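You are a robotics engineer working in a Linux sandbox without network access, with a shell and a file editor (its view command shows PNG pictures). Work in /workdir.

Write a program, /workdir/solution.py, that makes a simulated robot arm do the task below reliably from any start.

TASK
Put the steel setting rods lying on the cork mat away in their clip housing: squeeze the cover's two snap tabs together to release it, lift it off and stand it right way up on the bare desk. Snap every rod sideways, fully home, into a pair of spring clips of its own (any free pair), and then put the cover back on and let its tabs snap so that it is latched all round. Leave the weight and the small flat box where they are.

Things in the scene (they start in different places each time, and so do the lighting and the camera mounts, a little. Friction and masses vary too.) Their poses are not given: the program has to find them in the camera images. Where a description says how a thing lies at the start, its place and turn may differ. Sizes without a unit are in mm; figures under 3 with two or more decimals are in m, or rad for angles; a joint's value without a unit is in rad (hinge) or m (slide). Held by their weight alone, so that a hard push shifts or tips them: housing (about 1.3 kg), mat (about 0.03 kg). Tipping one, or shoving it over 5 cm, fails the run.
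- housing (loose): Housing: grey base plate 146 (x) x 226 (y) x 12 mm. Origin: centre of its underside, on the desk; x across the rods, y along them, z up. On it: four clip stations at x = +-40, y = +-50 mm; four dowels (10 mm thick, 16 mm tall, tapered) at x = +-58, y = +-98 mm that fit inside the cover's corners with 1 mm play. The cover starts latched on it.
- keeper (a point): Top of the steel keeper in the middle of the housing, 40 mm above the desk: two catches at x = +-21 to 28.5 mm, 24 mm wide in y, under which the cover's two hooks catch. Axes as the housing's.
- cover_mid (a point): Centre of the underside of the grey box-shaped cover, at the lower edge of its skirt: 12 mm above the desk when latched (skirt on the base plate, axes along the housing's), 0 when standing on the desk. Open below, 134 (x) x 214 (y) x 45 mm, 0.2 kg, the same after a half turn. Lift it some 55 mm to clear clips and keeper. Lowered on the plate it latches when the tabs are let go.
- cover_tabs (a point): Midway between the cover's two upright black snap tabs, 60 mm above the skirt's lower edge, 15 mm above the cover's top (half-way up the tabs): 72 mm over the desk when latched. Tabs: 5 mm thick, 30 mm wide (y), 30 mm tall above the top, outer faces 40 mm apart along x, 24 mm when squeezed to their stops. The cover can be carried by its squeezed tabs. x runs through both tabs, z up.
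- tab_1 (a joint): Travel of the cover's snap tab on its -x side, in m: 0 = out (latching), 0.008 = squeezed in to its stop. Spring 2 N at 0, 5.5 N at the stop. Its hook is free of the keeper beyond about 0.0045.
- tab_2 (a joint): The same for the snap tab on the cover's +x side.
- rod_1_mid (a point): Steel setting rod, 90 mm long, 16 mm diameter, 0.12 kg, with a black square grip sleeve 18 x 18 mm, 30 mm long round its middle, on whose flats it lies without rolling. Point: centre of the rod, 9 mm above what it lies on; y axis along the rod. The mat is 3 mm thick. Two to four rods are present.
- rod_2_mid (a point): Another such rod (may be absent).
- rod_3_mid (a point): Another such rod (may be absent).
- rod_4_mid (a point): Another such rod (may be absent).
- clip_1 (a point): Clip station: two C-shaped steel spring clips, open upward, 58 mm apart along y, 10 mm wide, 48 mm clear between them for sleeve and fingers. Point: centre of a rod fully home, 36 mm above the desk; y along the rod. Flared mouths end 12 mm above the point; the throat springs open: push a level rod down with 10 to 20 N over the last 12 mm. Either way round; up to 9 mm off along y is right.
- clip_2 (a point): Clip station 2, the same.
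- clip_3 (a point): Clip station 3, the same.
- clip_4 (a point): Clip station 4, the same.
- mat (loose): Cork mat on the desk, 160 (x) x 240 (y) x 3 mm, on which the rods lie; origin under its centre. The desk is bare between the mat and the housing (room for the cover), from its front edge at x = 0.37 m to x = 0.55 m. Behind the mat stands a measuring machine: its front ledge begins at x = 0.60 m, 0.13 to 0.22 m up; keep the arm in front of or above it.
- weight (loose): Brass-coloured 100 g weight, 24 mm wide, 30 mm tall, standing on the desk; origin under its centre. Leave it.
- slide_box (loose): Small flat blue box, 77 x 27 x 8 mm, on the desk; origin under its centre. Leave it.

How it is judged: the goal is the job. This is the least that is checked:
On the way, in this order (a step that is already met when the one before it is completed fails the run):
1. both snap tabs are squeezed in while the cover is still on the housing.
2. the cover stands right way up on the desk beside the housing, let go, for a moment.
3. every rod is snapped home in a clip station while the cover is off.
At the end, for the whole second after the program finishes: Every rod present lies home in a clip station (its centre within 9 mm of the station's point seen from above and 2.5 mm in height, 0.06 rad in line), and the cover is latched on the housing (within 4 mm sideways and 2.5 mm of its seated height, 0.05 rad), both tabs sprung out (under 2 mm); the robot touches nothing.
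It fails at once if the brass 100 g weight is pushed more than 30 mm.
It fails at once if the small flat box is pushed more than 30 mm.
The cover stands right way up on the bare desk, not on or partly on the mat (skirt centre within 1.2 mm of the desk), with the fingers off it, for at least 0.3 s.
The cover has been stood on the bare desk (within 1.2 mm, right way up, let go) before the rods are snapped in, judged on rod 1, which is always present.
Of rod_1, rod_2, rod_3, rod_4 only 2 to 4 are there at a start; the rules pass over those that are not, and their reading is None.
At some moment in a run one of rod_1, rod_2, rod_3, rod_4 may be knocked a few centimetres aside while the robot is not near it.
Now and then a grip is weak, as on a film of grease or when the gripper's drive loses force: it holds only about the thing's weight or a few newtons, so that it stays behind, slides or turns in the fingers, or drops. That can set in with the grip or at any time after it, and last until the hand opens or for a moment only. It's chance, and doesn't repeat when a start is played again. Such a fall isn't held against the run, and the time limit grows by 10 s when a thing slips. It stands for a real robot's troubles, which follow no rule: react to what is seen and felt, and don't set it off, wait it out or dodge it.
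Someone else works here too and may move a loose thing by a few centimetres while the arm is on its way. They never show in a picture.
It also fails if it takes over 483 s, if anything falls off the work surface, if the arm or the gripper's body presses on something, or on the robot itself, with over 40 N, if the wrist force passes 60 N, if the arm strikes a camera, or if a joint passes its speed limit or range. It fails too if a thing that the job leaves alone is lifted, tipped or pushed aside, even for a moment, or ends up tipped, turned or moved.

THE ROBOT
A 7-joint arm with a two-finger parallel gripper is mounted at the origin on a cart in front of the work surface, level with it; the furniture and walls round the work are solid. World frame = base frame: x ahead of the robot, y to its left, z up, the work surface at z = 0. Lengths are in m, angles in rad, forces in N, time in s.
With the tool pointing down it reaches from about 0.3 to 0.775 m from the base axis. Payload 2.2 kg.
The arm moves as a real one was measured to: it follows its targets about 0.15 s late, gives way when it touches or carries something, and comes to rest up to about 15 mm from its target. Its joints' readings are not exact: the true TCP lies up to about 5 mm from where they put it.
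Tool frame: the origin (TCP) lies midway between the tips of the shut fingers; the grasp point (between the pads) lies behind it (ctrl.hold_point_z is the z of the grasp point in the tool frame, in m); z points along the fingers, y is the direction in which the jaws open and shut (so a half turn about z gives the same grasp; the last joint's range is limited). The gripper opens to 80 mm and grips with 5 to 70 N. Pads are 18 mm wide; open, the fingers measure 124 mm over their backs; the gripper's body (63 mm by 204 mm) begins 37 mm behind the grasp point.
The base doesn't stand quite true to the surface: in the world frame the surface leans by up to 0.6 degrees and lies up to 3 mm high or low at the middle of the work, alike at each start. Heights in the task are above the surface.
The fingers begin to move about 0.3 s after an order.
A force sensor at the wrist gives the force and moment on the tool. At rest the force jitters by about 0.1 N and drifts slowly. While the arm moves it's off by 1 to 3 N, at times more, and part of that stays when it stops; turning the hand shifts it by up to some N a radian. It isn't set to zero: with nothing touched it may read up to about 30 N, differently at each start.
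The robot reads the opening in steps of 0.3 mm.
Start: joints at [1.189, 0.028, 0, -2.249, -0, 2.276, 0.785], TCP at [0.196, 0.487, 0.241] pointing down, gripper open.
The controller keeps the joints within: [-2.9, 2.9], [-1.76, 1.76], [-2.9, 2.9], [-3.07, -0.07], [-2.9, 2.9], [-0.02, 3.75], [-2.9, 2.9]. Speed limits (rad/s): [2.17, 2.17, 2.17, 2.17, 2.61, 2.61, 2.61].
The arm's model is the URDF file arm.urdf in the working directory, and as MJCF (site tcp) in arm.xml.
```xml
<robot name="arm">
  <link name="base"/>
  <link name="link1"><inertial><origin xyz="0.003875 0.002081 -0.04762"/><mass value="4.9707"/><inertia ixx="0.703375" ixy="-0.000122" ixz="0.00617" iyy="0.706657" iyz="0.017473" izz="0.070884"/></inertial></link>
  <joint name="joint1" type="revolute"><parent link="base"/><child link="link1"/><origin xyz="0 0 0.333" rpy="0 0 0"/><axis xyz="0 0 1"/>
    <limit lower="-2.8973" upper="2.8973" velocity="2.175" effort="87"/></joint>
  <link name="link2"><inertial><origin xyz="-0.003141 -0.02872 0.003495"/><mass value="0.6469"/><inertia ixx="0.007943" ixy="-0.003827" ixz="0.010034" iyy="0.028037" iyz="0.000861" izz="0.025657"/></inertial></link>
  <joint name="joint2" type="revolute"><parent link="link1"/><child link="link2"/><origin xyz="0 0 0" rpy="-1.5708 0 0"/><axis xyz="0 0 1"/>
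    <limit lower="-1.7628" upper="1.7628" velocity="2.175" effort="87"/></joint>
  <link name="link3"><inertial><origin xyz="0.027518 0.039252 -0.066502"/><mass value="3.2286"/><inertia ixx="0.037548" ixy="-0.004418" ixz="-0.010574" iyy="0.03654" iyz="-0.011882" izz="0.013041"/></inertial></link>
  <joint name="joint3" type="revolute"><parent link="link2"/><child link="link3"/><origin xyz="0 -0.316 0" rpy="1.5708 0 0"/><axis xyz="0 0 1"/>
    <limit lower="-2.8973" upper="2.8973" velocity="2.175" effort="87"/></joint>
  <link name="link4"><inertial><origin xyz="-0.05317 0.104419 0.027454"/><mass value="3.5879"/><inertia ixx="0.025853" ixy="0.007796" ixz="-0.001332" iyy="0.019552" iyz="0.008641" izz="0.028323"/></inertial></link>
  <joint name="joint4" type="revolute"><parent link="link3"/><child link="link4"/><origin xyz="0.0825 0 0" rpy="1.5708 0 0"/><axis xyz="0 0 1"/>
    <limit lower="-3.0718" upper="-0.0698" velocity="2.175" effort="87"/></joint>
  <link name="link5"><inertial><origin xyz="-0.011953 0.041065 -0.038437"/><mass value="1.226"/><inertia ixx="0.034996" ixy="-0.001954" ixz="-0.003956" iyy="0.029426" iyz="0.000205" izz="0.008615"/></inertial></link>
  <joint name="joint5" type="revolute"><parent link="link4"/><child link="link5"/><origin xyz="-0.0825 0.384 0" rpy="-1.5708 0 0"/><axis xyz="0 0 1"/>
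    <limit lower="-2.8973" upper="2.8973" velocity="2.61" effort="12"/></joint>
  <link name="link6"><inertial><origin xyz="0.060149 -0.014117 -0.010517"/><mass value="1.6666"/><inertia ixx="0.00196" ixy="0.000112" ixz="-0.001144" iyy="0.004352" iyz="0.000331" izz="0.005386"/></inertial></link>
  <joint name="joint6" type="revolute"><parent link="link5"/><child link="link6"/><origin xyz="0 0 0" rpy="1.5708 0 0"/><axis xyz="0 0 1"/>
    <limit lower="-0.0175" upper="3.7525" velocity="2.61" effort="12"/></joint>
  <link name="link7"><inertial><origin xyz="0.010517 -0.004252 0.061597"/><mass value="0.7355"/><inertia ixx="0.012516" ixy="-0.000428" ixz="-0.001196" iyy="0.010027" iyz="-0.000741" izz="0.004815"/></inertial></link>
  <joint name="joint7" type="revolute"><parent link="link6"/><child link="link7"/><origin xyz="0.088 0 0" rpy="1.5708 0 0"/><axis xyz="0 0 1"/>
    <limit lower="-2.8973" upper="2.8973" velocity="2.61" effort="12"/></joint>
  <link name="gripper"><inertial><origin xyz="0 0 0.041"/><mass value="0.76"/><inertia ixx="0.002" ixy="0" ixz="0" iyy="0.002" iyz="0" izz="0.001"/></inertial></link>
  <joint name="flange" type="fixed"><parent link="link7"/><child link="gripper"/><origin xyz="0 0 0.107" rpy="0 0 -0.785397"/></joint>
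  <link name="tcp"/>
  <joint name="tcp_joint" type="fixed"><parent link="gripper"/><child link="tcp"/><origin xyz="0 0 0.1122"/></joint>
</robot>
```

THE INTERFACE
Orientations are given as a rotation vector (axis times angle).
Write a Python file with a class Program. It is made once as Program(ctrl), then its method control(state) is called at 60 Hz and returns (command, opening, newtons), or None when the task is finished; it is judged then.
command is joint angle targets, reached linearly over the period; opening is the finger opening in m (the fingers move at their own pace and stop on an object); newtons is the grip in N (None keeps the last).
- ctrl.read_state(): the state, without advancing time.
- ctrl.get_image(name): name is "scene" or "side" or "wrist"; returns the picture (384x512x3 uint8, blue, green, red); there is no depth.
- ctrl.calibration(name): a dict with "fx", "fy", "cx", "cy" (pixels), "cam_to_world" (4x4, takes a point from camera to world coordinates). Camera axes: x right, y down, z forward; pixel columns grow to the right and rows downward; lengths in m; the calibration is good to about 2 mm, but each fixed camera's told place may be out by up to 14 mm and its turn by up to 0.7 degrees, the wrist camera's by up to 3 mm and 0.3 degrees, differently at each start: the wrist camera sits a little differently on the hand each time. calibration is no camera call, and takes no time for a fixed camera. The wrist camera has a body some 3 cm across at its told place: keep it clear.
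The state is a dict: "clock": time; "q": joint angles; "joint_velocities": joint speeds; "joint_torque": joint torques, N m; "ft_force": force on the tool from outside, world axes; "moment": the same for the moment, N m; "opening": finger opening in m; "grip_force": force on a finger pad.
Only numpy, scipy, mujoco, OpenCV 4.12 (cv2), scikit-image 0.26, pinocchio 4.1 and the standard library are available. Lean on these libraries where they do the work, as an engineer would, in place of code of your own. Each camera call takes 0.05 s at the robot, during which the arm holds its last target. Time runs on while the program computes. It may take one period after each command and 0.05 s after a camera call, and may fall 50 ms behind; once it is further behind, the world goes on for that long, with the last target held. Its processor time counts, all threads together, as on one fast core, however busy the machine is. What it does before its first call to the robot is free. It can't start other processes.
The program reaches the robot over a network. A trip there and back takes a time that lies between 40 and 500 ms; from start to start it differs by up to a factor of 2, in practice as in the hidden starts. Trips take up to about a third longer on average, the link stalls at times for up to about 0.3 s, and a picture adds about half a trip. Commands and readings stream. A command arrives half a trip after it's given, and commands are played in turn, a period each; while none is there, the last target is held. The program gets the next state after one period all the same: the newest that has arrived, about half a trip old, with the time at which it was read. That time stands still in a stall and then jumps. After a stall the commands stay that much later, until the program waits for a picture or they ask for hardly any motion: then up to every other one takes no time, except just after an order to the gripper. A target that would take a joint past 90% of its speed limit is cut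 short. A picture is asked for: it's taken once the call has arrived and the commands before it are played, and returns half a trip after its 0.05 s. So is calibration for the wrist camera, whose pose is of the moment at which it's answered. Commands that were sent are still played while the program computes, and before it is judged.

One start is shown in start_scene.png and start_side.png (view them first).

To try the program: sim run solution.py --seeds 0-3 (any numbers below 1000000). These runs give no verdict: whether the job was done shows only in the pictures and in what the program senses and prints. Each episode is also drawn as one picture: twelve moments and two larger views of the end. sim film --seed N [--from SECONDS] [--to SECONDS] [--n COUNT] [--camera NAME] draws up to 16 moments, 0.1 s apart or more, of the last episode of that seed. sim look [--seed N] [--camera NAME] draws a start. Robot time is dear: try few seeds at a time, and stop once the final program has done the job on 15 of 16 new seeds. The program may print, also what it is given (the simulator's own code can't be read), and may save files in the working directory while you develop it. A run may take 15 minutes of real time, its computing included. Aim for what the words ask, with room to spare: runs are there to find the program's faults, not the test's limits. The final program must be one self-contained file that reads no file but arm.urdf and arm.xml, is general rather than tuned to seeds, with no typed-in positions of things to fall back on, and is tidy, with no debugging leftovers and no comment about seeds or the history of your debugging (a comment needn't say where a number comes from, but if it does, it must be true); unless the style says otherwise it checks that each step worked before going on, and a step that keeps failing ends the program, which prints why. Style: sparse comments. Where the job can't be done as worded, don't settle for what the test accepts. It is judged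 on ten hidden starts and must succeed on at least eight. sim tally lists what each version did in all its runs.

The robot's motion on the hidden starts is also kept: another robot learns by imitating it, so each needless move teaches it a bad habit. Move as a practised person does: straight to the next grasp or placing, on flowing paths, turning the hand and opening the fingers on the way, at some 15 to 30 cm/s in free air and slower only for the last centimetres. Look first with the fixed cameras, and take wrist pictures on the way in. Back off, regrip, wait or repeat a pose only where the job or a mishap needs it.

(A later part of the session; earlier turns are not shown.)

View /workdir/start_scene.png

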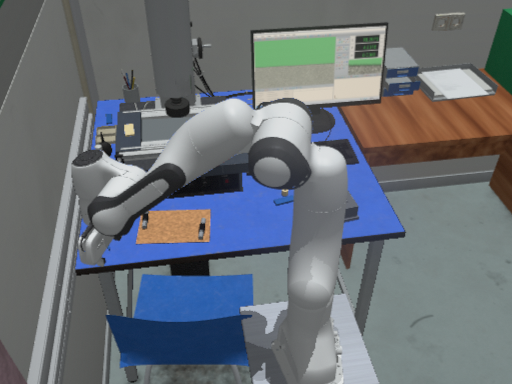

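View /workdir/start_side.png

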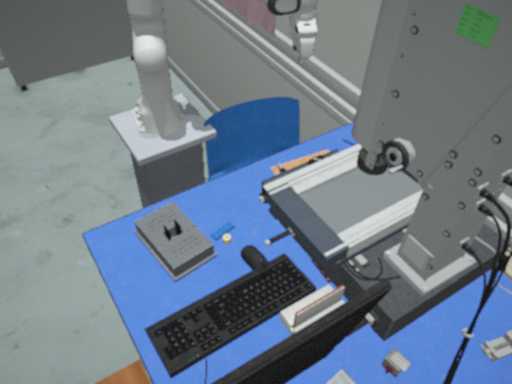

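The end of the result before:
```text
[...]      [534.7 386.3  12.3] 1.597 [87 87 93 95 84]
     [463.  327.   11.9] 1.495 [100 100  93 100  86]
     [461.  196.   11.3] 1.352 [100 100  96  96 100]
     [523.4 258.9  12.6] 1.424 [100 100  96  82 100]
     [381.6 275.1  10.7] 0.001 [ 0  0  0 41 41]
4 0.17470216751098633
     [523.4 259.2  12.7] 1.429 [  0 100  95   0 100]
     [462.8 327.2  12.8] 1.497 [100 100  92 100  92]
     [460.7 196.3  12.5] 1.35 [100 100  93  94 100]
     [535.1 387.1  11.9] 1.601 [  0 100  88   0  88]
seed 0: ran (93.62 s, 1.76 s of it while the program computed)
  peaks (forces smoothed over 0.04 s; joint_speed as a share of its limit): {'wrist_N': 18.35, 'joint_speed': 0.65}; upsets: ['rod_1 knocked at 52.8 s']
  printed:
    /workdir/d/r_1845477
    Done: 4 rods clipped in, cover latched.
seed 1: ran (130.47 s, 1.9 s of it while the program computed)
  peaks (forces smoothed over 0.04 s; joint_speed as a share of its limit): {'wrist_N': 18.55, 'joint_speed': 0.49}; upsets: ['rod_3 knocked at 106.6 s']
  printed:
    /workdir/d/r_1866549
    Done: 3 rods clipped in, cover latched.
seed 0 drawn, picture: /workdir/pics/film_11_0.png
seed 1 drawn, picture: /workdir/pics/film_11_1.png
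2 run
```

```bash
cd /workdir; cat d/r_1845477.txt; echo; grep -v "fit.*ROD" d/r_1866549.txt | cut -c1-170
```

View /workdir/pics/film_11_0.png

```text
  0.00    adopt err [ 191.5  487.1  240.8   -2.8   21.2 1168.5] at [ 191.5  487.1  240.8   -2.8   21.2 1168.5] F [ 2.4  4.6 -7.8] o 0.0805 0.0
  0.33    fit 0 side CLOSED [ 543.8 -300.5    0.2] [-1.  -8.6] 1.276 [100  29   0  98]
  1.18 take_cover_off
  1.18 find_cover
  5.38    adopt err [-0.2 -0.8 -0.3 -3.5  1.6  3.3] at [ 543.1 -301.5  149.6   -2.    -6.9 -291.5] F [ 8.7 -3.4 -7.4] o 0.056 0.0
  5.38    fit 2 wrist CLOSED [ 552.7 -304.5   -0.2] [-7.1 -2.3] 1.281 [99 53 92  0]
  5.38 find_cover -> True
  5.38 reach_for_tabs
  6.66 reach_for_tabs -> True
  7.15    fit 3 scene MAT [481.1 288.8  -0.1] [-8.6 -0.4] -0.134 [92]
  7.29    adopt err [-0.4 -1.   0.1 -2.9  1.2  2.9] at [ 551.9 -305.6   64.9   -0.6   -5.9 -287.3] F [ 8.8 -2.7 -9.3] o 0.0215 25.0
  7.29 stand_cover
  7.29 carry_cover
 10.27 carry_cover -> True
 10.59    sync err [-0.2 -1.8  0.7 -0.2  2.3  8.9] F [-1.6  4.7 -4.6] o 0.0215
 10.84 stand_cover -> True
 10.84 take_cover_off -> None
 10.84 stow_rods
 11.29    fit 4 scene MAT [481.1 288.8  -0.1] [-8.6 -0.4] -0.134 [92]
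 11.29 scene rods [(516, 252), (450, 191), (527, 378), (458, 318)]
 11.48    adopt err [-0.2 -1.8  0.7 -0.2  2.3  8.9] at [ 456.4  -23.4   52.2    1.    -6.2 1579.7] F [-0.8  4.7 -8. ] o 0.0487 0.0
 11.48 find_rod
 13.78    adopt err [-0.7 -0.5 -0.3 -1.2  6.2  5.8] at [ 448.9  190.8  104.7    0.3   -2.3 2951. ] F [-6.7 -3.2 -7.5] o 0.0381 0.0
 13.78    fit 5 wrist ROD [458.9 196.   11.9] [-0.7 -7.8] 1.354 [100 100  93  94  97]
 13.78    fit 5 wrist ROD [522.  259.1  11.4] [ 0.1 -8.9] 1.435 [  0 100  86   0  94]
 13.78    fit 5 wrist ROD [489.8  90.8  35.6] [-5.7 75. ] 1.487 [ 0  0 21  0 19]
 13.78    fit 5 wrist ROD [476.1 100.7  47.7] [ 1.4 -8.5] 1.57 [ 0  0  0  0 37]
 13.78    fit 5 wrist ROD [459.1  88.2  24.7] [ -6.9 434.4] 1.57 [ 0  0  2 46 35]
 13.78    fit 5 wrist ROD [451.   99.5  45.6] [-6.2  1.3] 1.576 [ 0  0  5 46 37]
 13.78 find_rod -> ..
 13.78 pick_rod
 15.68    fit 6 side PLATE [ 541.5 -298.8   -0.2] [-7.1 -2.3] 1.281 [99]
 15.75    adopt err [ 0.  -0.9 -0.2 -3.6  5.2  3.3] at [ 459.   195.1    6.7    4.2    4.5 2928.3] F [-7.  -2.9 -7.2] o 0.0177 55.0
 15.75 pick_rod -> ..
 15.75 clip_rod
 18.88    adopt err [-0.8  0.5 -0.5  6.5  4.3  0.5] at [ 515.4 -251.4  114.5   10.     1.3 2851.9] F [-6.9 -2.3 -9.1] o 0.0177 55.0
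 18.88    fit 7 wrist ROD [ 0.1  0.3 -5.8] [25.7  0.3] 1.571 [ 0 42 80  0 62]
 18.88 lay_rod_down
 19.32    fit 8 scene MAT [481.1 288.7  -0.1] [-8.6 -0.4] -0.133 [92]
 19.32 scene rods [(516, 252), (527, 378), (458, 318)]
 23.70 lay_rod_down -> [500.2 205.4  12.1]
 23.70 clip_rod -> [500.2 205.4  12.1]
 24.45    adopt err [-0.4  0.3  0.8  0.1  6.3  1.9] at [ 499.9  205.7   10.8    1.6   -2.2 3143.5] F [-6.6 -4.6 -7.8] o 0.0305 0.0
 24.45 find_rod
 25.97    adopt err [-1.3 -0.7 -0.8 -2.8  7.1  2.2] at [ 499.   204.7  104.2   -1.3   -1.4 3143.8] F [-6.7 -4.5 -7.5] o 0.0381 0.0
 25.97    fit 9 wrist ROD [521.6 259.2  11.4] [-0.3 -9.3] 1.432 [100 100  89 100  97]
 25.97    fit 9 wrist ROD [499.7 205.7  12.5] [ 1.1 -7.2] 1.575 [100 100  91  94  87]
 25.97    fit 9 wrist ROD [508.1  88.3  19.6] [4.3 2.1] 0.756 [  0   0  40 100   2]
 25.97    fit 9 wrist ROD [504.7  92.3  47.2] [-4.7 -6.8] 0.729 [ 0  0 60  0  0]
 25.97    fit 9 wrist ROD [447.7  86.6  21.6] [ 5.7 -6.4] 1.57 [  0   0   0  66 100]
 25.97    fit 9 wrist ROD [450.6  97.3  41.3] [ 23.7 -12.4] 1.56 [  0   0   3  63 100]
 25.97    fit 9 wrist ROD [439.5 190.5  11.1] [ 5.8 -6.4] 2.155 [12  0  3 26  4]
 25.97 find_rod -> ..
 25.97 pick_rod
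 28.14    fit 10 side PLATE [ 541.4 -298.8   -0.2] [-7.1 -2.3] 1.281 [99]
 28.19    adopt err [-1.  -0.6 -1.2 -3.6  6.   2.5] at [ 498.7  205.2    6.3    3.6    7.1 3148.2] F [-6.8 -4.2 -7.1] o 0.0177 55.0
 28.19 pick_rod -> ..
 28.19 clip_rod
 31.51    adopt err [-0.9  0.4 -0.5  5.6  4.7  0.5] at [ 514.2 -251.2  114.5    9.6    3.4 2852. ] F [-6.6 -2.  -8.8] o 0.0177 55.0
 31.51    fit 11 wrist ROD [-1.   0.3 -6.5] [21.9  0.2] 1.571 [ 0 50 71  0 61]
 31.51    fit 11 wrist PLATE [ 554.4 -304.7   -0.3] [-7.1 -2.3] 1.28 [98]
 33.43    sync err [-2.3  0.4 -0.4  5.3  8.9  1.9] F [-8.2 -1.3  6.9] o 0.0177
 33.43 clip_rod -> None
 34.16    fit 12 scene MAT [481.1 288.7  -0.1] [-8.6 -0.4] -0.133 [92]
 34.16 scene rods [(516, 252), (527, 378), (458, 318)]
 34.23    adopt err [-2.1  0.3 -0.1  5.   8.3  1.9] at [ 514.7 -251.5   29.3    9.     7.  2852.4] F [-6.9 -2.3 -7.8] o 0.0343 0.0
 34.23 find_rod
 37.69    adopt err [-0.8 -0.2 -0.6 -1.8  5.3  1.5] at [ 457.2  317.5  104.4   -0.3   -3.2 3143.1] F [-6.6 -4.6 -7.7] o 0.0381 0.0
 37.69    fit 13 wrist ROD [461.1 325.9  12.3] [ 0.5 -7.8] 1.496 [100 100  93  97  78]
 37.69    fit 13 wrist ROD [521.7 257.7  12.1] [ 0.3 -8.8] 1.416 [  0 100  92   0  97]
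 37.69 find_rod -> ..
 37.69 pick_rod
 39.48    fit 14 side PLATE [ 541.  -298.6   -0.3] [-7.1 -2.3] 1.281 [97]
 39.52    adopt err [-0.3 -0.6 -0.4 -4.1  4.1  2.8] at [ 460.8  325.3    6.8    3.6    4.6 3069.8] F [-6.8 -3.8 -6.9] o 0.0177 55.0
 39.52 pick_rod -> ..
 39.52 clip_rod
 43.28    adopt err [-1.1  0.3 -0.7  4.7  4.9  1.2] at [ 612.3 -280.4  114.3    8.1    1.5 2851.7] F [-6.7 -2.1 -8.6] o 0.0177 55.0
 43.28    fit 15 wrist ROD [-0.3  0.3 -6.1] [21.7  0.3] 1.571 [ 0 71 66  0 56]
 43.28    fit 15 wrist PLATE [ 554.4 -304.9   -0.5] [-7.1 -2.3] 1.28 [100]
 45.25    sync err [-1.9  0.8 -0.2  5.   7.9  1.9] F [-9.2 -1.7  8. ] o 0.0177
 45.25 clip_rod -> None
 45.98    fit 16 scene MAT [481.1 288.7  -0.1] [-8.6 -0.4] -0.133 [94]
 45.98 scene rods [(516, 252), (527, 378)]
 46.02    adopt err [-1.7  0.7  0.1  4.7  7.3  1.9] at [ 611.5 -280.3   30.7    8.1    3.9 2852.6] F [-6.8 -2.2 -7.8] o 0.031 0.0
 46.02 find_rod
 49.45    adopt err [-0.9 -0.3 -0.6 -1.1  6.1  0.9] at [ 515.   251.9  104.4    0.4   -2.4 2946.1] F [-6.9 -2.8 -7.4] o 0.0381 0.0
 49.45    fit 17 wrist ROD [521.1 258.3  12.5] [-0.  -7.3] 1.428 [100 100  93 100 100]
 49.45    fit 17 wrist ROD [534.2 181.6  11.6] [ 1.1 -8.4] 1.522 [ 0  0 25 10 23]
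 49.45 find_rod -> ..
 49.45 pick_rod
 51.33    fit 18 side PLATE [ 541.  -298.6   -0.5] [-7.1 -2.3] 1.281 [97]
 51.38    adopt err [-0.4 -0.7 -0.4 -3.5  4.9  2.8] at [ 520.7  257.6    7.1    3.8    4.8 3001.9] F [-6.8 -3.3 -7.1] o 0.0177 55.0
 51.38 pick_rod -> ..
 51.38 clip_rod
 54.95    adopt err [-1.2  0.1 -0.6  3.1  6.1  2.8] at [ 493.4 -328.8  114.4    6.6    3.2 2853.5] F [-6.7 -2.  -8.7] o 0.0177 55.0
 54.95    fit 19 wrist ROD [ 1.2  0.2 -7.5] [-8.  0.] 1.571 [ 0 57 50  0 25]
 54.95    fit 19 wrist PLATE [ 554.2 -305.    -0.6] [-7.1 -2.3] 1.279 [95]
 56.89    sync err [-2.2  0.9 -0.6  6.5  8.1  2.2] F [-9.  -1.8  7. ] o 0.0177
 56.89 clip_rod -> None
 57.62    fit 20 scene MAT [480.7 288.8  -0.1] [8.6 0.4] 3.01 [97]
 57.62 scene rods [(527, 378)]
 57.64    adopt err [-2.   0.7 -0.2  6.   7.5  2.2] at [ 493.8 -328.7   29.4    9.6    4.6 2852.3] F [-6.7 -2.5 -7.2] o 0.0302 0.0
 57.64 find_rod
 61.59    adopt err [-0.9 -0.1 -0.9 -0.6  5.4  1.6] at [ 526.4  378.4  104.1    0.9   -3.1 3143.2] F [-6.4 -4.5 -7.4] o 0.0381 0.0
 61.59    fit 21 wrist ROD [531.5 384.4  14.1] [ 1.7 -7.4] 1.595 [100 100  93  97  95]
 61.59 find_rod -> ..
 61.59 pick_rod
 63.38    fit 22 side PLATE [ 540.5 -298.5   -0.6] [-7.1 -2.3] 1.281 [94]
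 63.42    adopt err [-0.3 -1.2 -0.7 -4.1  4.   2.1] at [ 531.2  383.3    8.4    3.3    5.7 3168.2] F [-6.6 -4.6 -6.4] o 0.0177 55.0
 63.42 pick_rod -> ..
 63.42 clip_rod
 67.75    adopt err [-1.3  0.1 -0.8  3.4  5.6  2. ] at [ 588.8 -357.6  114.2    6.9    2.4 2852.1] F [-6.7 -2.2 -8.7] o 0.0177 55.0
 67.75    fit 23 wrist ROD [ 0.5  0.1 -6.8] [-8.7  0.2] 1.571 [ 0 71 44  0 23]
 67.75    fit 23 wrist PLATE [ 554.3 -304.9   -0.6] [-7.1 -2.3] 1.281 [89]
 69.65    sync err [-2.   0.6  0.7  6.4  6.8  0. ] F [-9.4 -0.5  9.4] o 0.0177
 69.65 clip_rod -> None
 70.40    adopt err [-2.   0.6  0.8  6.3  6.6  0. ] at [ 589.  -357.1   30.7    9.8    3.5 2851.4] F [-6.8 -2.2 -7.4] o 0.0302 0.0
 70.40 check_stations
 72.12    adopt err [-1.9 -0.4 -1.2  1.6  9.1  3.5] at [ 536.9 -301.3  163.2    3.9    2.  2854.9] F [-6.6 -2.4 -7.8] o 0.056 0.0
 72.12    fit 24 wrist PLATE [ 554.7 -305.3   -1. ] [-7.1 -2.3] 1.281 [94]
 72.12    fit 24 wrist ROD [ 590.6 -358.    35.8] [-7.5 -5.7] 1.281 [100 100  67  50  24]
 72.12    fit 24 wrist ROD [ 493.9 -329.1   34.2] [-9.3 -9.7] 1.282 [100 100  92  11  10]
 72.12    fit 24 wrist ROD [ 613.7 -280.3   33.9] [-11.8  -3.5] 1.277 [100  85  75  53  20]
 72.12    fit 24 wrist ROD [ 516.  -250.7   31.2] [-7.3  1.2] 1.285 [ 0  0 75 17 10]
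 72.12 check_stations -> [ 518.  -252.8   34.9]
 72.12    adopt err [0. 0. 0. 0. 0. 0.] at [ 536.9 -301.3  163.2    3.9    2.  2854.9] F [-6.6 -2.4 -7.8] o 0.056 0.0
 72.12 find_rod
 73.51    adopt err [-1.4 -0.6 -0.7  1.2  7.1  2.9] at [ 516.6 -253.3  104.3    2.7   -1.4 2854.9] F [-6.6 -2.2 -7.4] o 0.0381 0.0
 73.51    fit 25 wrist PLATE [ 554.2 -305.    -1. ] [-7.1 -2.3] 1.28 [99]
 73.51    fit 25 wrist ROD [ 495.2 -330.9   32. ] [-34.2   1.9] 1.292 [100 100  90  30  15]
 73.51    fit 25 wrist ROD [ 489.6 -322.9   52.3] [-11.8 -52.7] 1.095 [ 0 25 27 16 13]
 73.51    fit 25 wrist ROD [ 510.4 -250.    34.3] [-8.8 32.4] 1.28 [100  75  88  38  13]
 73.51    fit 25 wrist ROD [ 508.  -249.8   38.7] [ 6.4 -5.6] 1.284 [100   0  79  34   9]
 73.51    fit 25 wrist ROD [ 464.4 -301.8   22. ] [ -2.6 -14.2] 0.238 [ 0  0  7 28  4]
 73.51    fit 25 wrist ROD [ 467.9 -289.1   48.9] [21.1 16. ] 0.297 [12  0  1 16  3]
 73.51    fit 25 wrist ROD [ 439.2 -320.6   21.1] [1.1 4.2] 2.858 [ 0  0 52 40  0]
 73.51    fit 25 wrist ROD [ 442.1 -305.7   50. ] [16.7 -2.8] 2.854 [ 0  0 53 40  0]
 73.51 find_rod -> ..
 73.51 pick_rod
 75.53    adopt err [-1.5  0.7 -1.4  3.7  7.6  2.6] at [ 509.  -249.5   27.9  -28.7   -1.2 2853.7] F [-6.7 -3.1 -7.4] o 0.0177 55.0
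 75.53 pick_rod -> ..
 75.53 clip_rod
 77.00    adopt err [-1.2  0.1 -0.2  1.7  7.9  3.4] at [ 514.8 -251.8  114.8    6.4    8.7 2854.3] F [-6.7 -2.3 -8.5] o 0.0177 55.0
 77.00    fit 26 wrist ROD [-1.2  0.4 -7.6] [-0.4  0.2] 1.572 [ 0 60 60  0 55]
 77.00    fit 26 wrist PLATE [ 554.3 -305.    -1. ] [-7.1 -2.3] 1.28 [98]
 79.15    sync err [-1.7  0.8 -1.   4.7  7.5  2.7] F [-8.9 -2.2  5.5] o 0.0177
 79.15 clip_rod -> None
 79.90    adopt err [-2.1  1.  -1.9  5.4  8.9  2.7] at [ 514.3 -251.    26.6   10.1    9.8 2853.5] F [-6.7 -1.9 -7.3] o 0.031 0.0
 79.90 check_stations
 81.57    adopt err [-0.8 -0.2 -1.3  0.7  8.3  3.2] at [ 537.9 -301.2  162.6    3.     1.2 2853.9] F [-6.7 -2.  -7.4] o 0.056 0.0
 81.57    fit 27 wrist PLATE [ 555.  -305.4   -1.1] [-7.1 -2.3] 1.281 [95]
 81.57    fit 27 wrist ROD [ 590.8 -358.1   35.5] [-8.5 -5.3] 1.281 [100 100  67  50  20]
 81.57    fit 27 wrist ROD [ 494.  -329.1   34.1] [-9.4 -9.9] 1.282 [100 100  92  14  10]
 81.57    fit 27 wrist ROD [ 613.9 -280.3   33.8] [-12.6  -3. ] 1.277 [85 85 75 50 16]
 81.57    fit 27 wrist ROD [ 516.6 -251.3   33.2] [-10.1  -3.7] 1.283 [100 100  97  14  17]
 81.57 check_stations -> None
 81.57 stow_rods -> None
 81.57 put_cover_on
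 81.57 find_cover
 83.77    adopt err [-0.7 -0.5  0.4 -1.4  2.2 -4. ] at [ 455.9  -22.   127.1    0.1   -6.3 1566.8] F [-0.4  4.7 -7.4] o 0.056 0.0
 83.77    fit 28 wrist COVER [456.7 -22.7  -0.5] [-8.8 -0.8] 0.008 [100  81  49]
 83.77 find_cover -> False
 83.77 reach_for_tabs
 84.93 reach_for_tabs -> True
 85.42    fit 29 side PLATE [ 540.1 -298.4   -1.1] [-7.1 -2.3] 1.281 [95]
 85.57    adopt err [0.3 0.6 0.8 0.9 1.4 2.9] at [ 456.6  -22.2   53.3    1.7   -7.3 1582.1] F [-0.9  4.7 -9.8] o 0.0212 25.0
 85.57 seat_cover
 85.57 carry_cover
 87.57 carry_cover -> True
 88.05    fit 30 side PLATE [ 543.1 -301.4   -1.1] [-7.1 -2.4] 1.303 [97]
 88.05    adopt err [-1.2 -0.1 -0.6  3.2  5.6  8. ] at [ 552.8 -305.5  132.1    5.8   -0.7 2860.2] F [-6.6 -2.2 -9.3] o 0.0212 25.0
 89.69    sync err [-0.8 -0.1  0.8  4.   3.9  1.4] F [-7.4 -1.7 -2.3] o 0.0215
 89.69 seat_cover -> True
 90.59    adopt err [-0.8 -0.   0.7  4.1  4.   1.4] at [ 553.2 -305.4   65.5    6.6   -2.2 2853.7] F [-6.8 -2.2 -7.7] o 0.0487 0.0
 90.59 find_cover
 91.99    adopt err [-0.8 -0.6 -1.2  3.5  6.7  2.2] at [ 553.7 -306.1  137.5    5.    -1.8 2854.5] F [-6.7 -2.2 -7.7] o 0.056 0.0
 91.99    fit 31 wrist CLOSED [ 554.4 -305.5   -0.2] [-9.6 -0.7] 1.283 [100  90  48   0]
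 91.99 find_cover -> True
 91.99 put_cover_on -> None
mount [ 70.8 -14.9 -90.4]

  0.00    adopt err [ 191.5  487.1  240.8   -2.8   21.2 1168.5] at [ 191.5  487.1  240.8   -2.8   21.2 1168.5] F [ 0.7 -4.5 -2. ] o 0.0805 0.0
  0.29    fit 0 side CLOSED [ 577.2 -238.8    0.2] [ 3.6 -7.8] 1.833 [100  64  64 100]
  1.07 take_cover_off
  1.07 find_cover
  5.06    adopt err [-0.  -0.6 -0.3 -2.5  0.5  2.4] at [ 576.8 -239.6  149.9   -1.    -8.   264.1] F [-3.7 -4.9 -1.6] o 0.056 0.0
  5.06    fit 2 wrist CLOSED [ 577.9 -236.9    0.3] [-7.4 -1.9] 1.839 [100  56  72   0]
  5.06 find_cover -> True
  5.06 reach_for_tabs
  6.31 reach_for_tabs -> True
  6.74    fit 3 scene MAT [528.3 298.5  -0.1] [-8.5 -1.6] 0.009 [98]
  6.91    adopt err [-0.3 -1.1  0.1 -2.3  0.4  1.6] at [ 577.1 -238.1   65.5   -0.4   -7.   269.9] F [-4.3 -4.6 -3. ] o 0.0212 25.1
  6.91 stand_cover
  6.91 carry_cover
  9.62 carry_cover -> True
  9.88    sync err [ 0.1 -0.5  1.   1.3  1.8  2.8] F [ 0.7 -2.9  1.4] o 0.0215
 10.12 stand_cover -> True
 10.12 take_cover_off -> None
 10.12 stow_rods
 10.53    fit 4 scene MAT [528.3 298.5  -0.1] [-8.5 -1.6] 0.009 [98]
 10.53 scene rods [(510, 329), (568, 396), (506, 206)]
 10.72    adopt err [ 0.1 -0.5  1.   1.3  1.9  2.8] at [ 456.6   19.4   52.5    1.8   -6.6 1573.6] F [ 1.9 -2.8 -1.9] o 0.0487 0.0
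 10.72 find_rod
 13.10    adopt err [-0.8 -0.3 -0.5 -0.1  5.5  6.1] at [ 505.2  205.9  104.5    1.4   -3.  3147.7] F [ 0.2  4.2 -1.9] o 0.0381 0.0
 13.10 find_rod -> ..
 13.10 pick_rod
 14.94    fit 6 side PLATE [ 577.5 -238.9    0.3] [-7.5 -1.8] 1.833 [100]
 14.99    adopt err [-0.7 -0.2 -0.4 -3.9  5.9  2.8] at [ 493.6  199.     7.     4.9    7.  3141.9] F [ 0.3  4.3 -1.3] o 0.0177 55.0
 14.99 pick_rod -> ..
 14.99 clip_rod
 18.41    adopt err [ 0.2 -0.1 -0.2  1.4 -1.4 -3.5] at [ 616.1 -185.   114.8    4.9  -14.6  264.8] F [-3.7 -5.3 -3. ] o 0.0177 55.0
 18.41 lay_rod_down
 18.81    fit 8 scene MAT [528.3 298.5  -0.1] [-8.5 -1.6] 0.009 [98]
 18.81 scene rods [(510, 329), (568, 396)]
 23.19 lay_rod_down -> [499.  218.2  12.1]
 23.19 clip_rod -> [499.  218.2  12.1]
 26.44    adopt err [ 1.   0.6 13.   0.6 -0.6  2.6] at [500.1 218.8  23.1   2.1  -9.1   2.6] F [-7.1 -4.5 10. ] o 0.0008 5.9
 26.44 find_rod
 27.88    adopt err [-0.3 -0.6 -0.4 -2.9  2.1  2.5] at [498.7 217.6 104.6  -1.4  -6.4   2.5] F [-5.  -4.6 -1.8] o 0.0381 0.0
 27.88 find_rod -> ..
 27.88 pick_rod
 29.67    fit 10 side PLATE [ 577.5 -238.9    0.3] [-7.5 -1.8] 1.833 [100]
 29.72    adopt err [ 0.4 -0.7 -0.1 -3.4  1.   3.9] at [495.6 216.8   6.8   6.2   2.4  19.2] F [-5.1 -4.4 -0.9] o 0.0177 55.0
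 29.72 pick_rod -> ..
 29.72 clip_rod
 32.72    adopt err [ 0.3 -0.3 -0.2  1.2 -1.3  3.2] at [ 615.9 -185.3  114.8    2.8   -7.7  271.5] F [-3.9 -5.3 -2.9] o 0.0177 55.0
 32.72    fit 11 wrist PLATE [ 577.7 -236.9    0.2] [-7.4 -1.9] 1.839 [96]
 34.62    sync err [-1.1 -0.1 -0.8  1.6  2.9  2.2] F [-6.1 -5.6 12.9] o 0.0177
 34.62 clip_rod -> None
 35.27    fit 12 scene MAT [528.3 298.5  -0.1] [-8.5 -1.6] 0.009 [98]
 35.27 scene rods [(510, 329), (568, 396)]
 35.35    adopt err [-0.9 -0.1 -0.4  1.4  2.2  2.2] at [ 614.8 -185.    31.     3.    -4.3  270.9] F [-3.8 -5.5 -1.6] o 0.0335 0.0
 35.35 find_rod
 39.01    adopt err [-0.9 -0.3 -0.8 -0.6  6.   6. ] at [ 508.8  328.6  104.2    0.9   -2.5 3343.9] F [-0.8  4.6 -1.7] o 0.0381 0.0
 39.01 find_rod -> ..
 39.01 pick_rod
 40.87    fit 14 side PLATE [ 577.3 -238.8    0.2] [-7.5 -1.9] 1.833 [100]
 40.92    adopt err [-1.5 -0.2 -0.8 -4.6  5.4  2.9] at [ 498.3  322.2    7.2    2.3    7.6 3299.5] F [-0.3  4.6 -1.1] o 0.0177 55.0
 40.92 pick_rod -> ..
 40.92 clip_rod
 44.42    adopt err [ 0.1 -0.7  0.  -2.7  0.4 -0.8] at [ 520.2 -211.9  115.     0.8  -12.9  267.9] F [-3.9 -5.1 -2.9] o 0.0177 55.0
 44.42 lay_rod_down
 44.83    fit 16 scene MAT [528.4 298.5  -0.1] [-8.5 -1.6] 0.009 [98]
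 44.83 scene rods [(568, 396)]
 49.08 lay_rod_down -> [499.  218.2  12.1]
 49.08 clip_rod -> [499.  218.2  12.1]
 49.78    adopt err [0.3 0.4 2.2 0.3 1.9 2.6] at [499.4 218.7  12.3   1.8  -6.6   2.6] F [-5.  -4.9 -1.6] o 0.0305 0.0
 49.78 find_rod
 51.26    adopt err [-0.3 -0.7 -0.4 -3.4  2.   4.2] at [498.7 217.5 104.6  -1.9  -6.5   4.2] F [-5.1 -4.5 -2. ] o 0.0381 0.0
 51.26 find_rod -> ..
 51.26 pick_rod
 53.05    fit 18 side PLATE [ 577.3 -238.8    0.2] [-7.5 -1.9] 1.833 [100]
 53.10    adopt err [ 0.4 -0.6 -0.1 -3.3  1.1  3.8] at [498.  218.    7.1   6.5   1.8  10.3] F [-5.2 -4.6 -0.9] o 0.0177 55.0
 53.10 pick_rod -> ..
 53.10 clip_rod
 56.04    adopt err [ 0.4 -0.1  0.   2.  -1.5  2.9] at [ 519.4 -211.7  115.     3.6   -7.9  271.5] F [-3.9 -5.  -2.9] o 0.0177 55.0
 56.04 lay_rod_down
 56.45    fit 20 scene MAT [528.4 298.5  -0.1] [-8.5 -1.6] 0.009 [98]
 56.45 scene rods [(568, 396)]
 60.65 lay_rod_down -> [499.  218.2  12.1]
 60.65 clip_rod -> [499.  218.2  12.1]
 61.37    adopt err [-0.   0.4 -0.1  0.2  2.8  2.6] at [499.  218.6  10.    1.7  -5.7   2.6] F [-5.2 -4.9 -1.9] o 0.0313 0.0
 61.37 find_rod
 62.85    adopt err [-0.2 -0.8 -0.5 -3.7  1.8  4.4] at [498.8 217.4 104.5  -2.2  -6.7   4.5] F [-4.9 -4.8 -1.9] o 0.0381 0.0
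 62.85 find_rod -> ..
 62.85 pick_rod
 64.66    fit 22 side PLATE [ 577.3 -238.9    0.2] [-7.5 -1.9] 1.833 [100]
 64.71    adopt err [-0.2  0.7 -0.2 -1.4  2.6  4. ] at [498.9 219.1   7.2   8.7 -46.3   9.1] F [-5.2 -5.  -1.3] o 0.0177 55.0
 64.71 pick_rod -> ..
 64.71 clip_rod
 67.63    adopt err [ 0.1 -0.7  0.  -2.   0.5  5.6] at [ 518.8 -212.3  115.    12.5  -52.6  274.2] F [-3.9 -5.1 -3.1] o 0.0177 55.0
 67.63 lay_rod_down
 68.03    fit 24 scene MAT [528.3 298.5  -0.1] [-8.5 -1.6] 0.009 [98]
 68.03 scene rods [(568, 396)]
 72.28 lay_rod_down -> [499.  218.2  12.1]
 72.28 clip_rod -> [499.  218.2  12.1]
 73.02    adopt err [0.1 0.5 0.1 0.2 2.5 3.4] at [499.2 218.7  10.1   1.7  -6.    3.4] F [-4.9 -4.7 -1.6] o 0.0313 0.0
 73.02 find_rod
 74.49    adopt err [-0.3 -0.8 -0.5 -4.2  1.6  4.9] at [498.8 217.4 104.5  -2.7  -6.9   4.9] F [-5.2 -4.8 -1.9] o 0.0381 0.0
 74.49 find_rod -> ..
 74.49 pick_rod
 76.26    fit 26 side PLATE [ 577.4 -238.9    0.2] [-7.5 -1.9] 1.833 [100]
 76.30    adopt err [-0.2  0.7 -0.2 -1.4  2.6  4. ] at [499.2 219.4   7.5   8.8 -46.5  11.9] F [-5.2 -4.9 -2.1] o 0.0177 55.0
 76.30 pick_rod -> ..
 76.30 clip_rod
 79.25    adopt err [ 0.1 -0.7  0.  -2.   0.6  5.6] at [ 518.8 -212.3  115.    12.5  -52.6  274.2] F [-3.7 -5.  -3.1] o 0.0177 55.0
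 79.25 lay_rod_down
 79.66    fit 28 scene MAT [528.4 298.5  -0.1] [-8.5 -1.6] 0.009 [98]
 79.66 scene rods [(568, 396)]
 83.89 lay_rod_down -> [499.  218.2  12.1]
 83.89 clip_rod -> [499.  218.2  12.1]
 84.62    adopt err [-0.1  0.5 -0.1  0.   2.8  4.2] at [499.  218.7  10.    1.5  -5.7   4.2] F [-5.  -4.6 -1.5] o 0.0313 0.0
 84.62 find_rod
 86.08    adopt err [-0.2 -0.9 -0.5 -4.4  1.5  4.9] at [498.8 217.3 104.5  -2.9  -7.    4.9] F [-5.3 -4.7 -2. ] o 0.0381 0.0
 86.08 find_rod -> ..
 86.08 pick_rod
 87.88    fit 30 side PLATE [ 577.4 -238.9    0.2] [-7.5 -1.9] 1.833 [100]
 87.92    adopt err [-0.1  0.7 -0.1 -1.4  2.5  4. ] at [499.  219.3   7.6   8.7 -46.7  12.4] F [-5.1 -4.8 -1.8] o 0.0177 55.0
 87.92 pick_rod -> ..
 87.92 clip_rod
 90.87    adopt err [ 0.1 -0.7  0.  -2.   0.5  5.6] at [ 518.9 -212.3  115.    12.5  -52.7  274.2] F [-3.8 -5.3 -3.1] o 0.0177 55.0
 90.87 lay_rod_down
 91.28    fit 32 scene MAT [528.4 298.5  -0.1] [-8.5 -1.6] 0.009 [98]
 91.28 scene rods [(568, 396)]
 95.46 lay_rod_down -> [499.1 218.2  12.1]
 95.46 clip_rod -> [499.1 218.2  12.1]
 96.16    adopt err [-0.1  0.5 -0.1 -0.   2.7  4.9] at [499.  218.7  10.    1.5  -5.8   4.9] F [-5.2 -5.  -1.9] o 0.0305 0.0
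 96.16 find_rod
 97.65    adopt err [-0.2 -0.9 -0.5 -4.5  1.4  4.9] at [498.9 217.3 104.5  -3.   -7.1   4.9] F [-4.9 -4.6 -1.4] o 0.0381 0.0
 97.65 find_rod -> ..
 97.65 pick_rod
 99.42    fit 34 side PLATE [ 577.3 -238.9    0.2] [-7.5 -1.9] 1.833 [100]
 99.47    adopt err [ 0.2 -0.1 -0.2 -2.9  1.2  3.9] at [498.8 218.6   7.3   7.    2.1  12.8] F [-4.9 -4.7 -1.2] o 0.0177 55.0
 99.47 pick_rod -> ..
 99.47 clip_rod
102.42    adopt err [ 0.3 -0.2  0.   1.3 -1.3  3.2] at [ 519.2 -211.8  115.     2.9   -7.5  271.9] F [-3.5 -5.2 -2.8] o 0.0177 55.0
102.42    fit 35 wrist PLATE [ 578.1 -236.7    0.1] [-7.4 -1.9] 1.84 [93]
104.32    sync err [-1.1  0.1 -0.5  2.2  3.1  2.2] F [-6.  -5.6 13. ] o 0.0177
104.32 clip_rod -> None
104.99    fit 36 scene MAT [528.3 298.5  -0.1] [-8.5 -1.6] 0.009 [98]
104.99 scene rods [(568, 396)]
105.07    adopt err [-0.9 -0.  -0.1  2.   2.4  2.2] at [ 518.7 -211.4   30.4    3.5   -3.8  271.1] F [-3.7 -4.8 -2.1] o 0.034 0.0
105.07 find_rod
108.73    adopt err [-1.2  0.3 -1.   0.5  6.1  5.5] at [ 544.5  395.9  104.     2.    -2.4 3147.1] F [ 0.3  3.9 -1.5] o 0.0381 0.0
108.73 find_rod -> ..
108.73 pick_rod
110.42    fit 38 side PLATE [ 577.  -238.9    0.1] [-7.5 -1.9] 1.834 [96]
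110.48    adopt err [-1.2  0.1 -0.8 -2.5  5.3  2.1] at [ 556.   391.4    7.8   -1.1  -94.1 3085.8] F [ 0.3  3.9 -1.5] o 0.0177 55.0
110.48 pick_rod -> ..
110.48 clip_rod
114.54    adopt err [ 0.3 -0.2 -0.3 -0.4 -1.3 -1.6] at [ 637.8 -262.1  114.7  -23.7   82.7  267.3] F [-3.4 -5.1 -2.7] o 0.0177 55.0
114.54    fit 39 wrist PLATE [ 577.4 -237.    -0. ] [-7.4 -1.9] 1.84 [99]
116.42    sync err [ 0.2  0.1 -0.1  0.9 -1.4  2.6] F [-5.8 -4.5 13.7] o 0.0177
116.42 clip_rod -> None
117.08    fit 40 scene MAT [528.5 298.4  -0.1] [-8.5 -1.6] 0.007 [99]
117.08 scene rods []
117.13    adopt err [ 0.4  0.1  0.3  0.7 -2.   2.6] at [ 637.9 -261.9   30.8  -22.6   81.9  271.4] F [-3.5 -5.  -1.8] o 0.0302 0.0
117.13 check_stations
118.78    adopt err [-0.5 -0.8 -0.7 -1.4  4.   2.7] at [ 590.2 -234.1  164.4    0.5   -3.4  271.6] F [-3.7 -5.2 -2.1] o 0.056 0.0
118.78    fit 41 wrist PLATE [ 577.5 -236.9   -0.3] [-7.4 -1.9] 1.839 [97]
118.78 check_stations -> None
118.78 stow_rods -> None
118.78 put_cover_on
118.78 find_cover
120.86    adopt err [-0.5 -0.8  0.5 -2.4  1.3  6.7] at [ 456.    19.8  127.3   -0.9   -7.2 1577.5] F [ 2.2 -2.9 -1.9] o 0.056 0.0
120.86    fit 42 wrist COVER [457.   20.2  -0.3] [-9.2  0.6] 0.002 [99 79 58]
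120.86 find_cover -> False
120.86 reach_for_tabs
122.08 reach_for_tabs -> True
122.49    fit 43 side PLATE [ 576.8 -238.8   -0.3] [-7.5 -1.9] 1.835 [96]
122.66    adopt err [0.3 0.6 0.9 0.6 1.1 2.8] at [ 456.9   20.9   53.6    0.    -8.1 1575.6] F [ 2.7 -2.7 -2.7] o 0.0212 25.0
122.66 seat_cover
122.66 carry_cover
124.62 carry_cover -> True
125.03    fit 44 side PLATE [ 576.  -238.3   -0.3] [-7.5 -1.9] 1.833 [100]
125.03    adopt err [ 0.3 -0.6  0.1 -1.3 -0.7 -1.6] at [ 577.9 -237.4  133.7    0.7   -8.7  266.6] F [-3.6 -5.2 -3.5] o 0.0212 25.0
126.63    sync err [ 0.2 -0.1  0.4  0.9 -0.6 -1.1] F [-4.4 -5.2  3.2] o 0.0215
126.63 seat_cover -> True
127.50    adopt err [ 0.2 -0.1  0.3  0.9 -0.4 -1.1] at [ 577.8 -237.    65.9    3.    -8.4  267.1] F [-3.8 -5.4 -1.7] o 0.0495 0.0
127.50 find_cover
128.81    adopt err [ 0.9 -0.4 -0.5 -0.4  1.  -0.4] at [ 577.8 -237.4  139.2    1.1   -7.5  267.8] F [-3.7 -5.4 -1.8] o 0.056 0.0
128.81    fit 45 wrist CLOSED [ 577.6 -237.1    0.4] [-7.  -0.9] 1.837 [100  56  94   0]
128.81 find_cover -> True
128.81 put_cover_on -> None
mount [ 70.4 -12.  -90.8]
```

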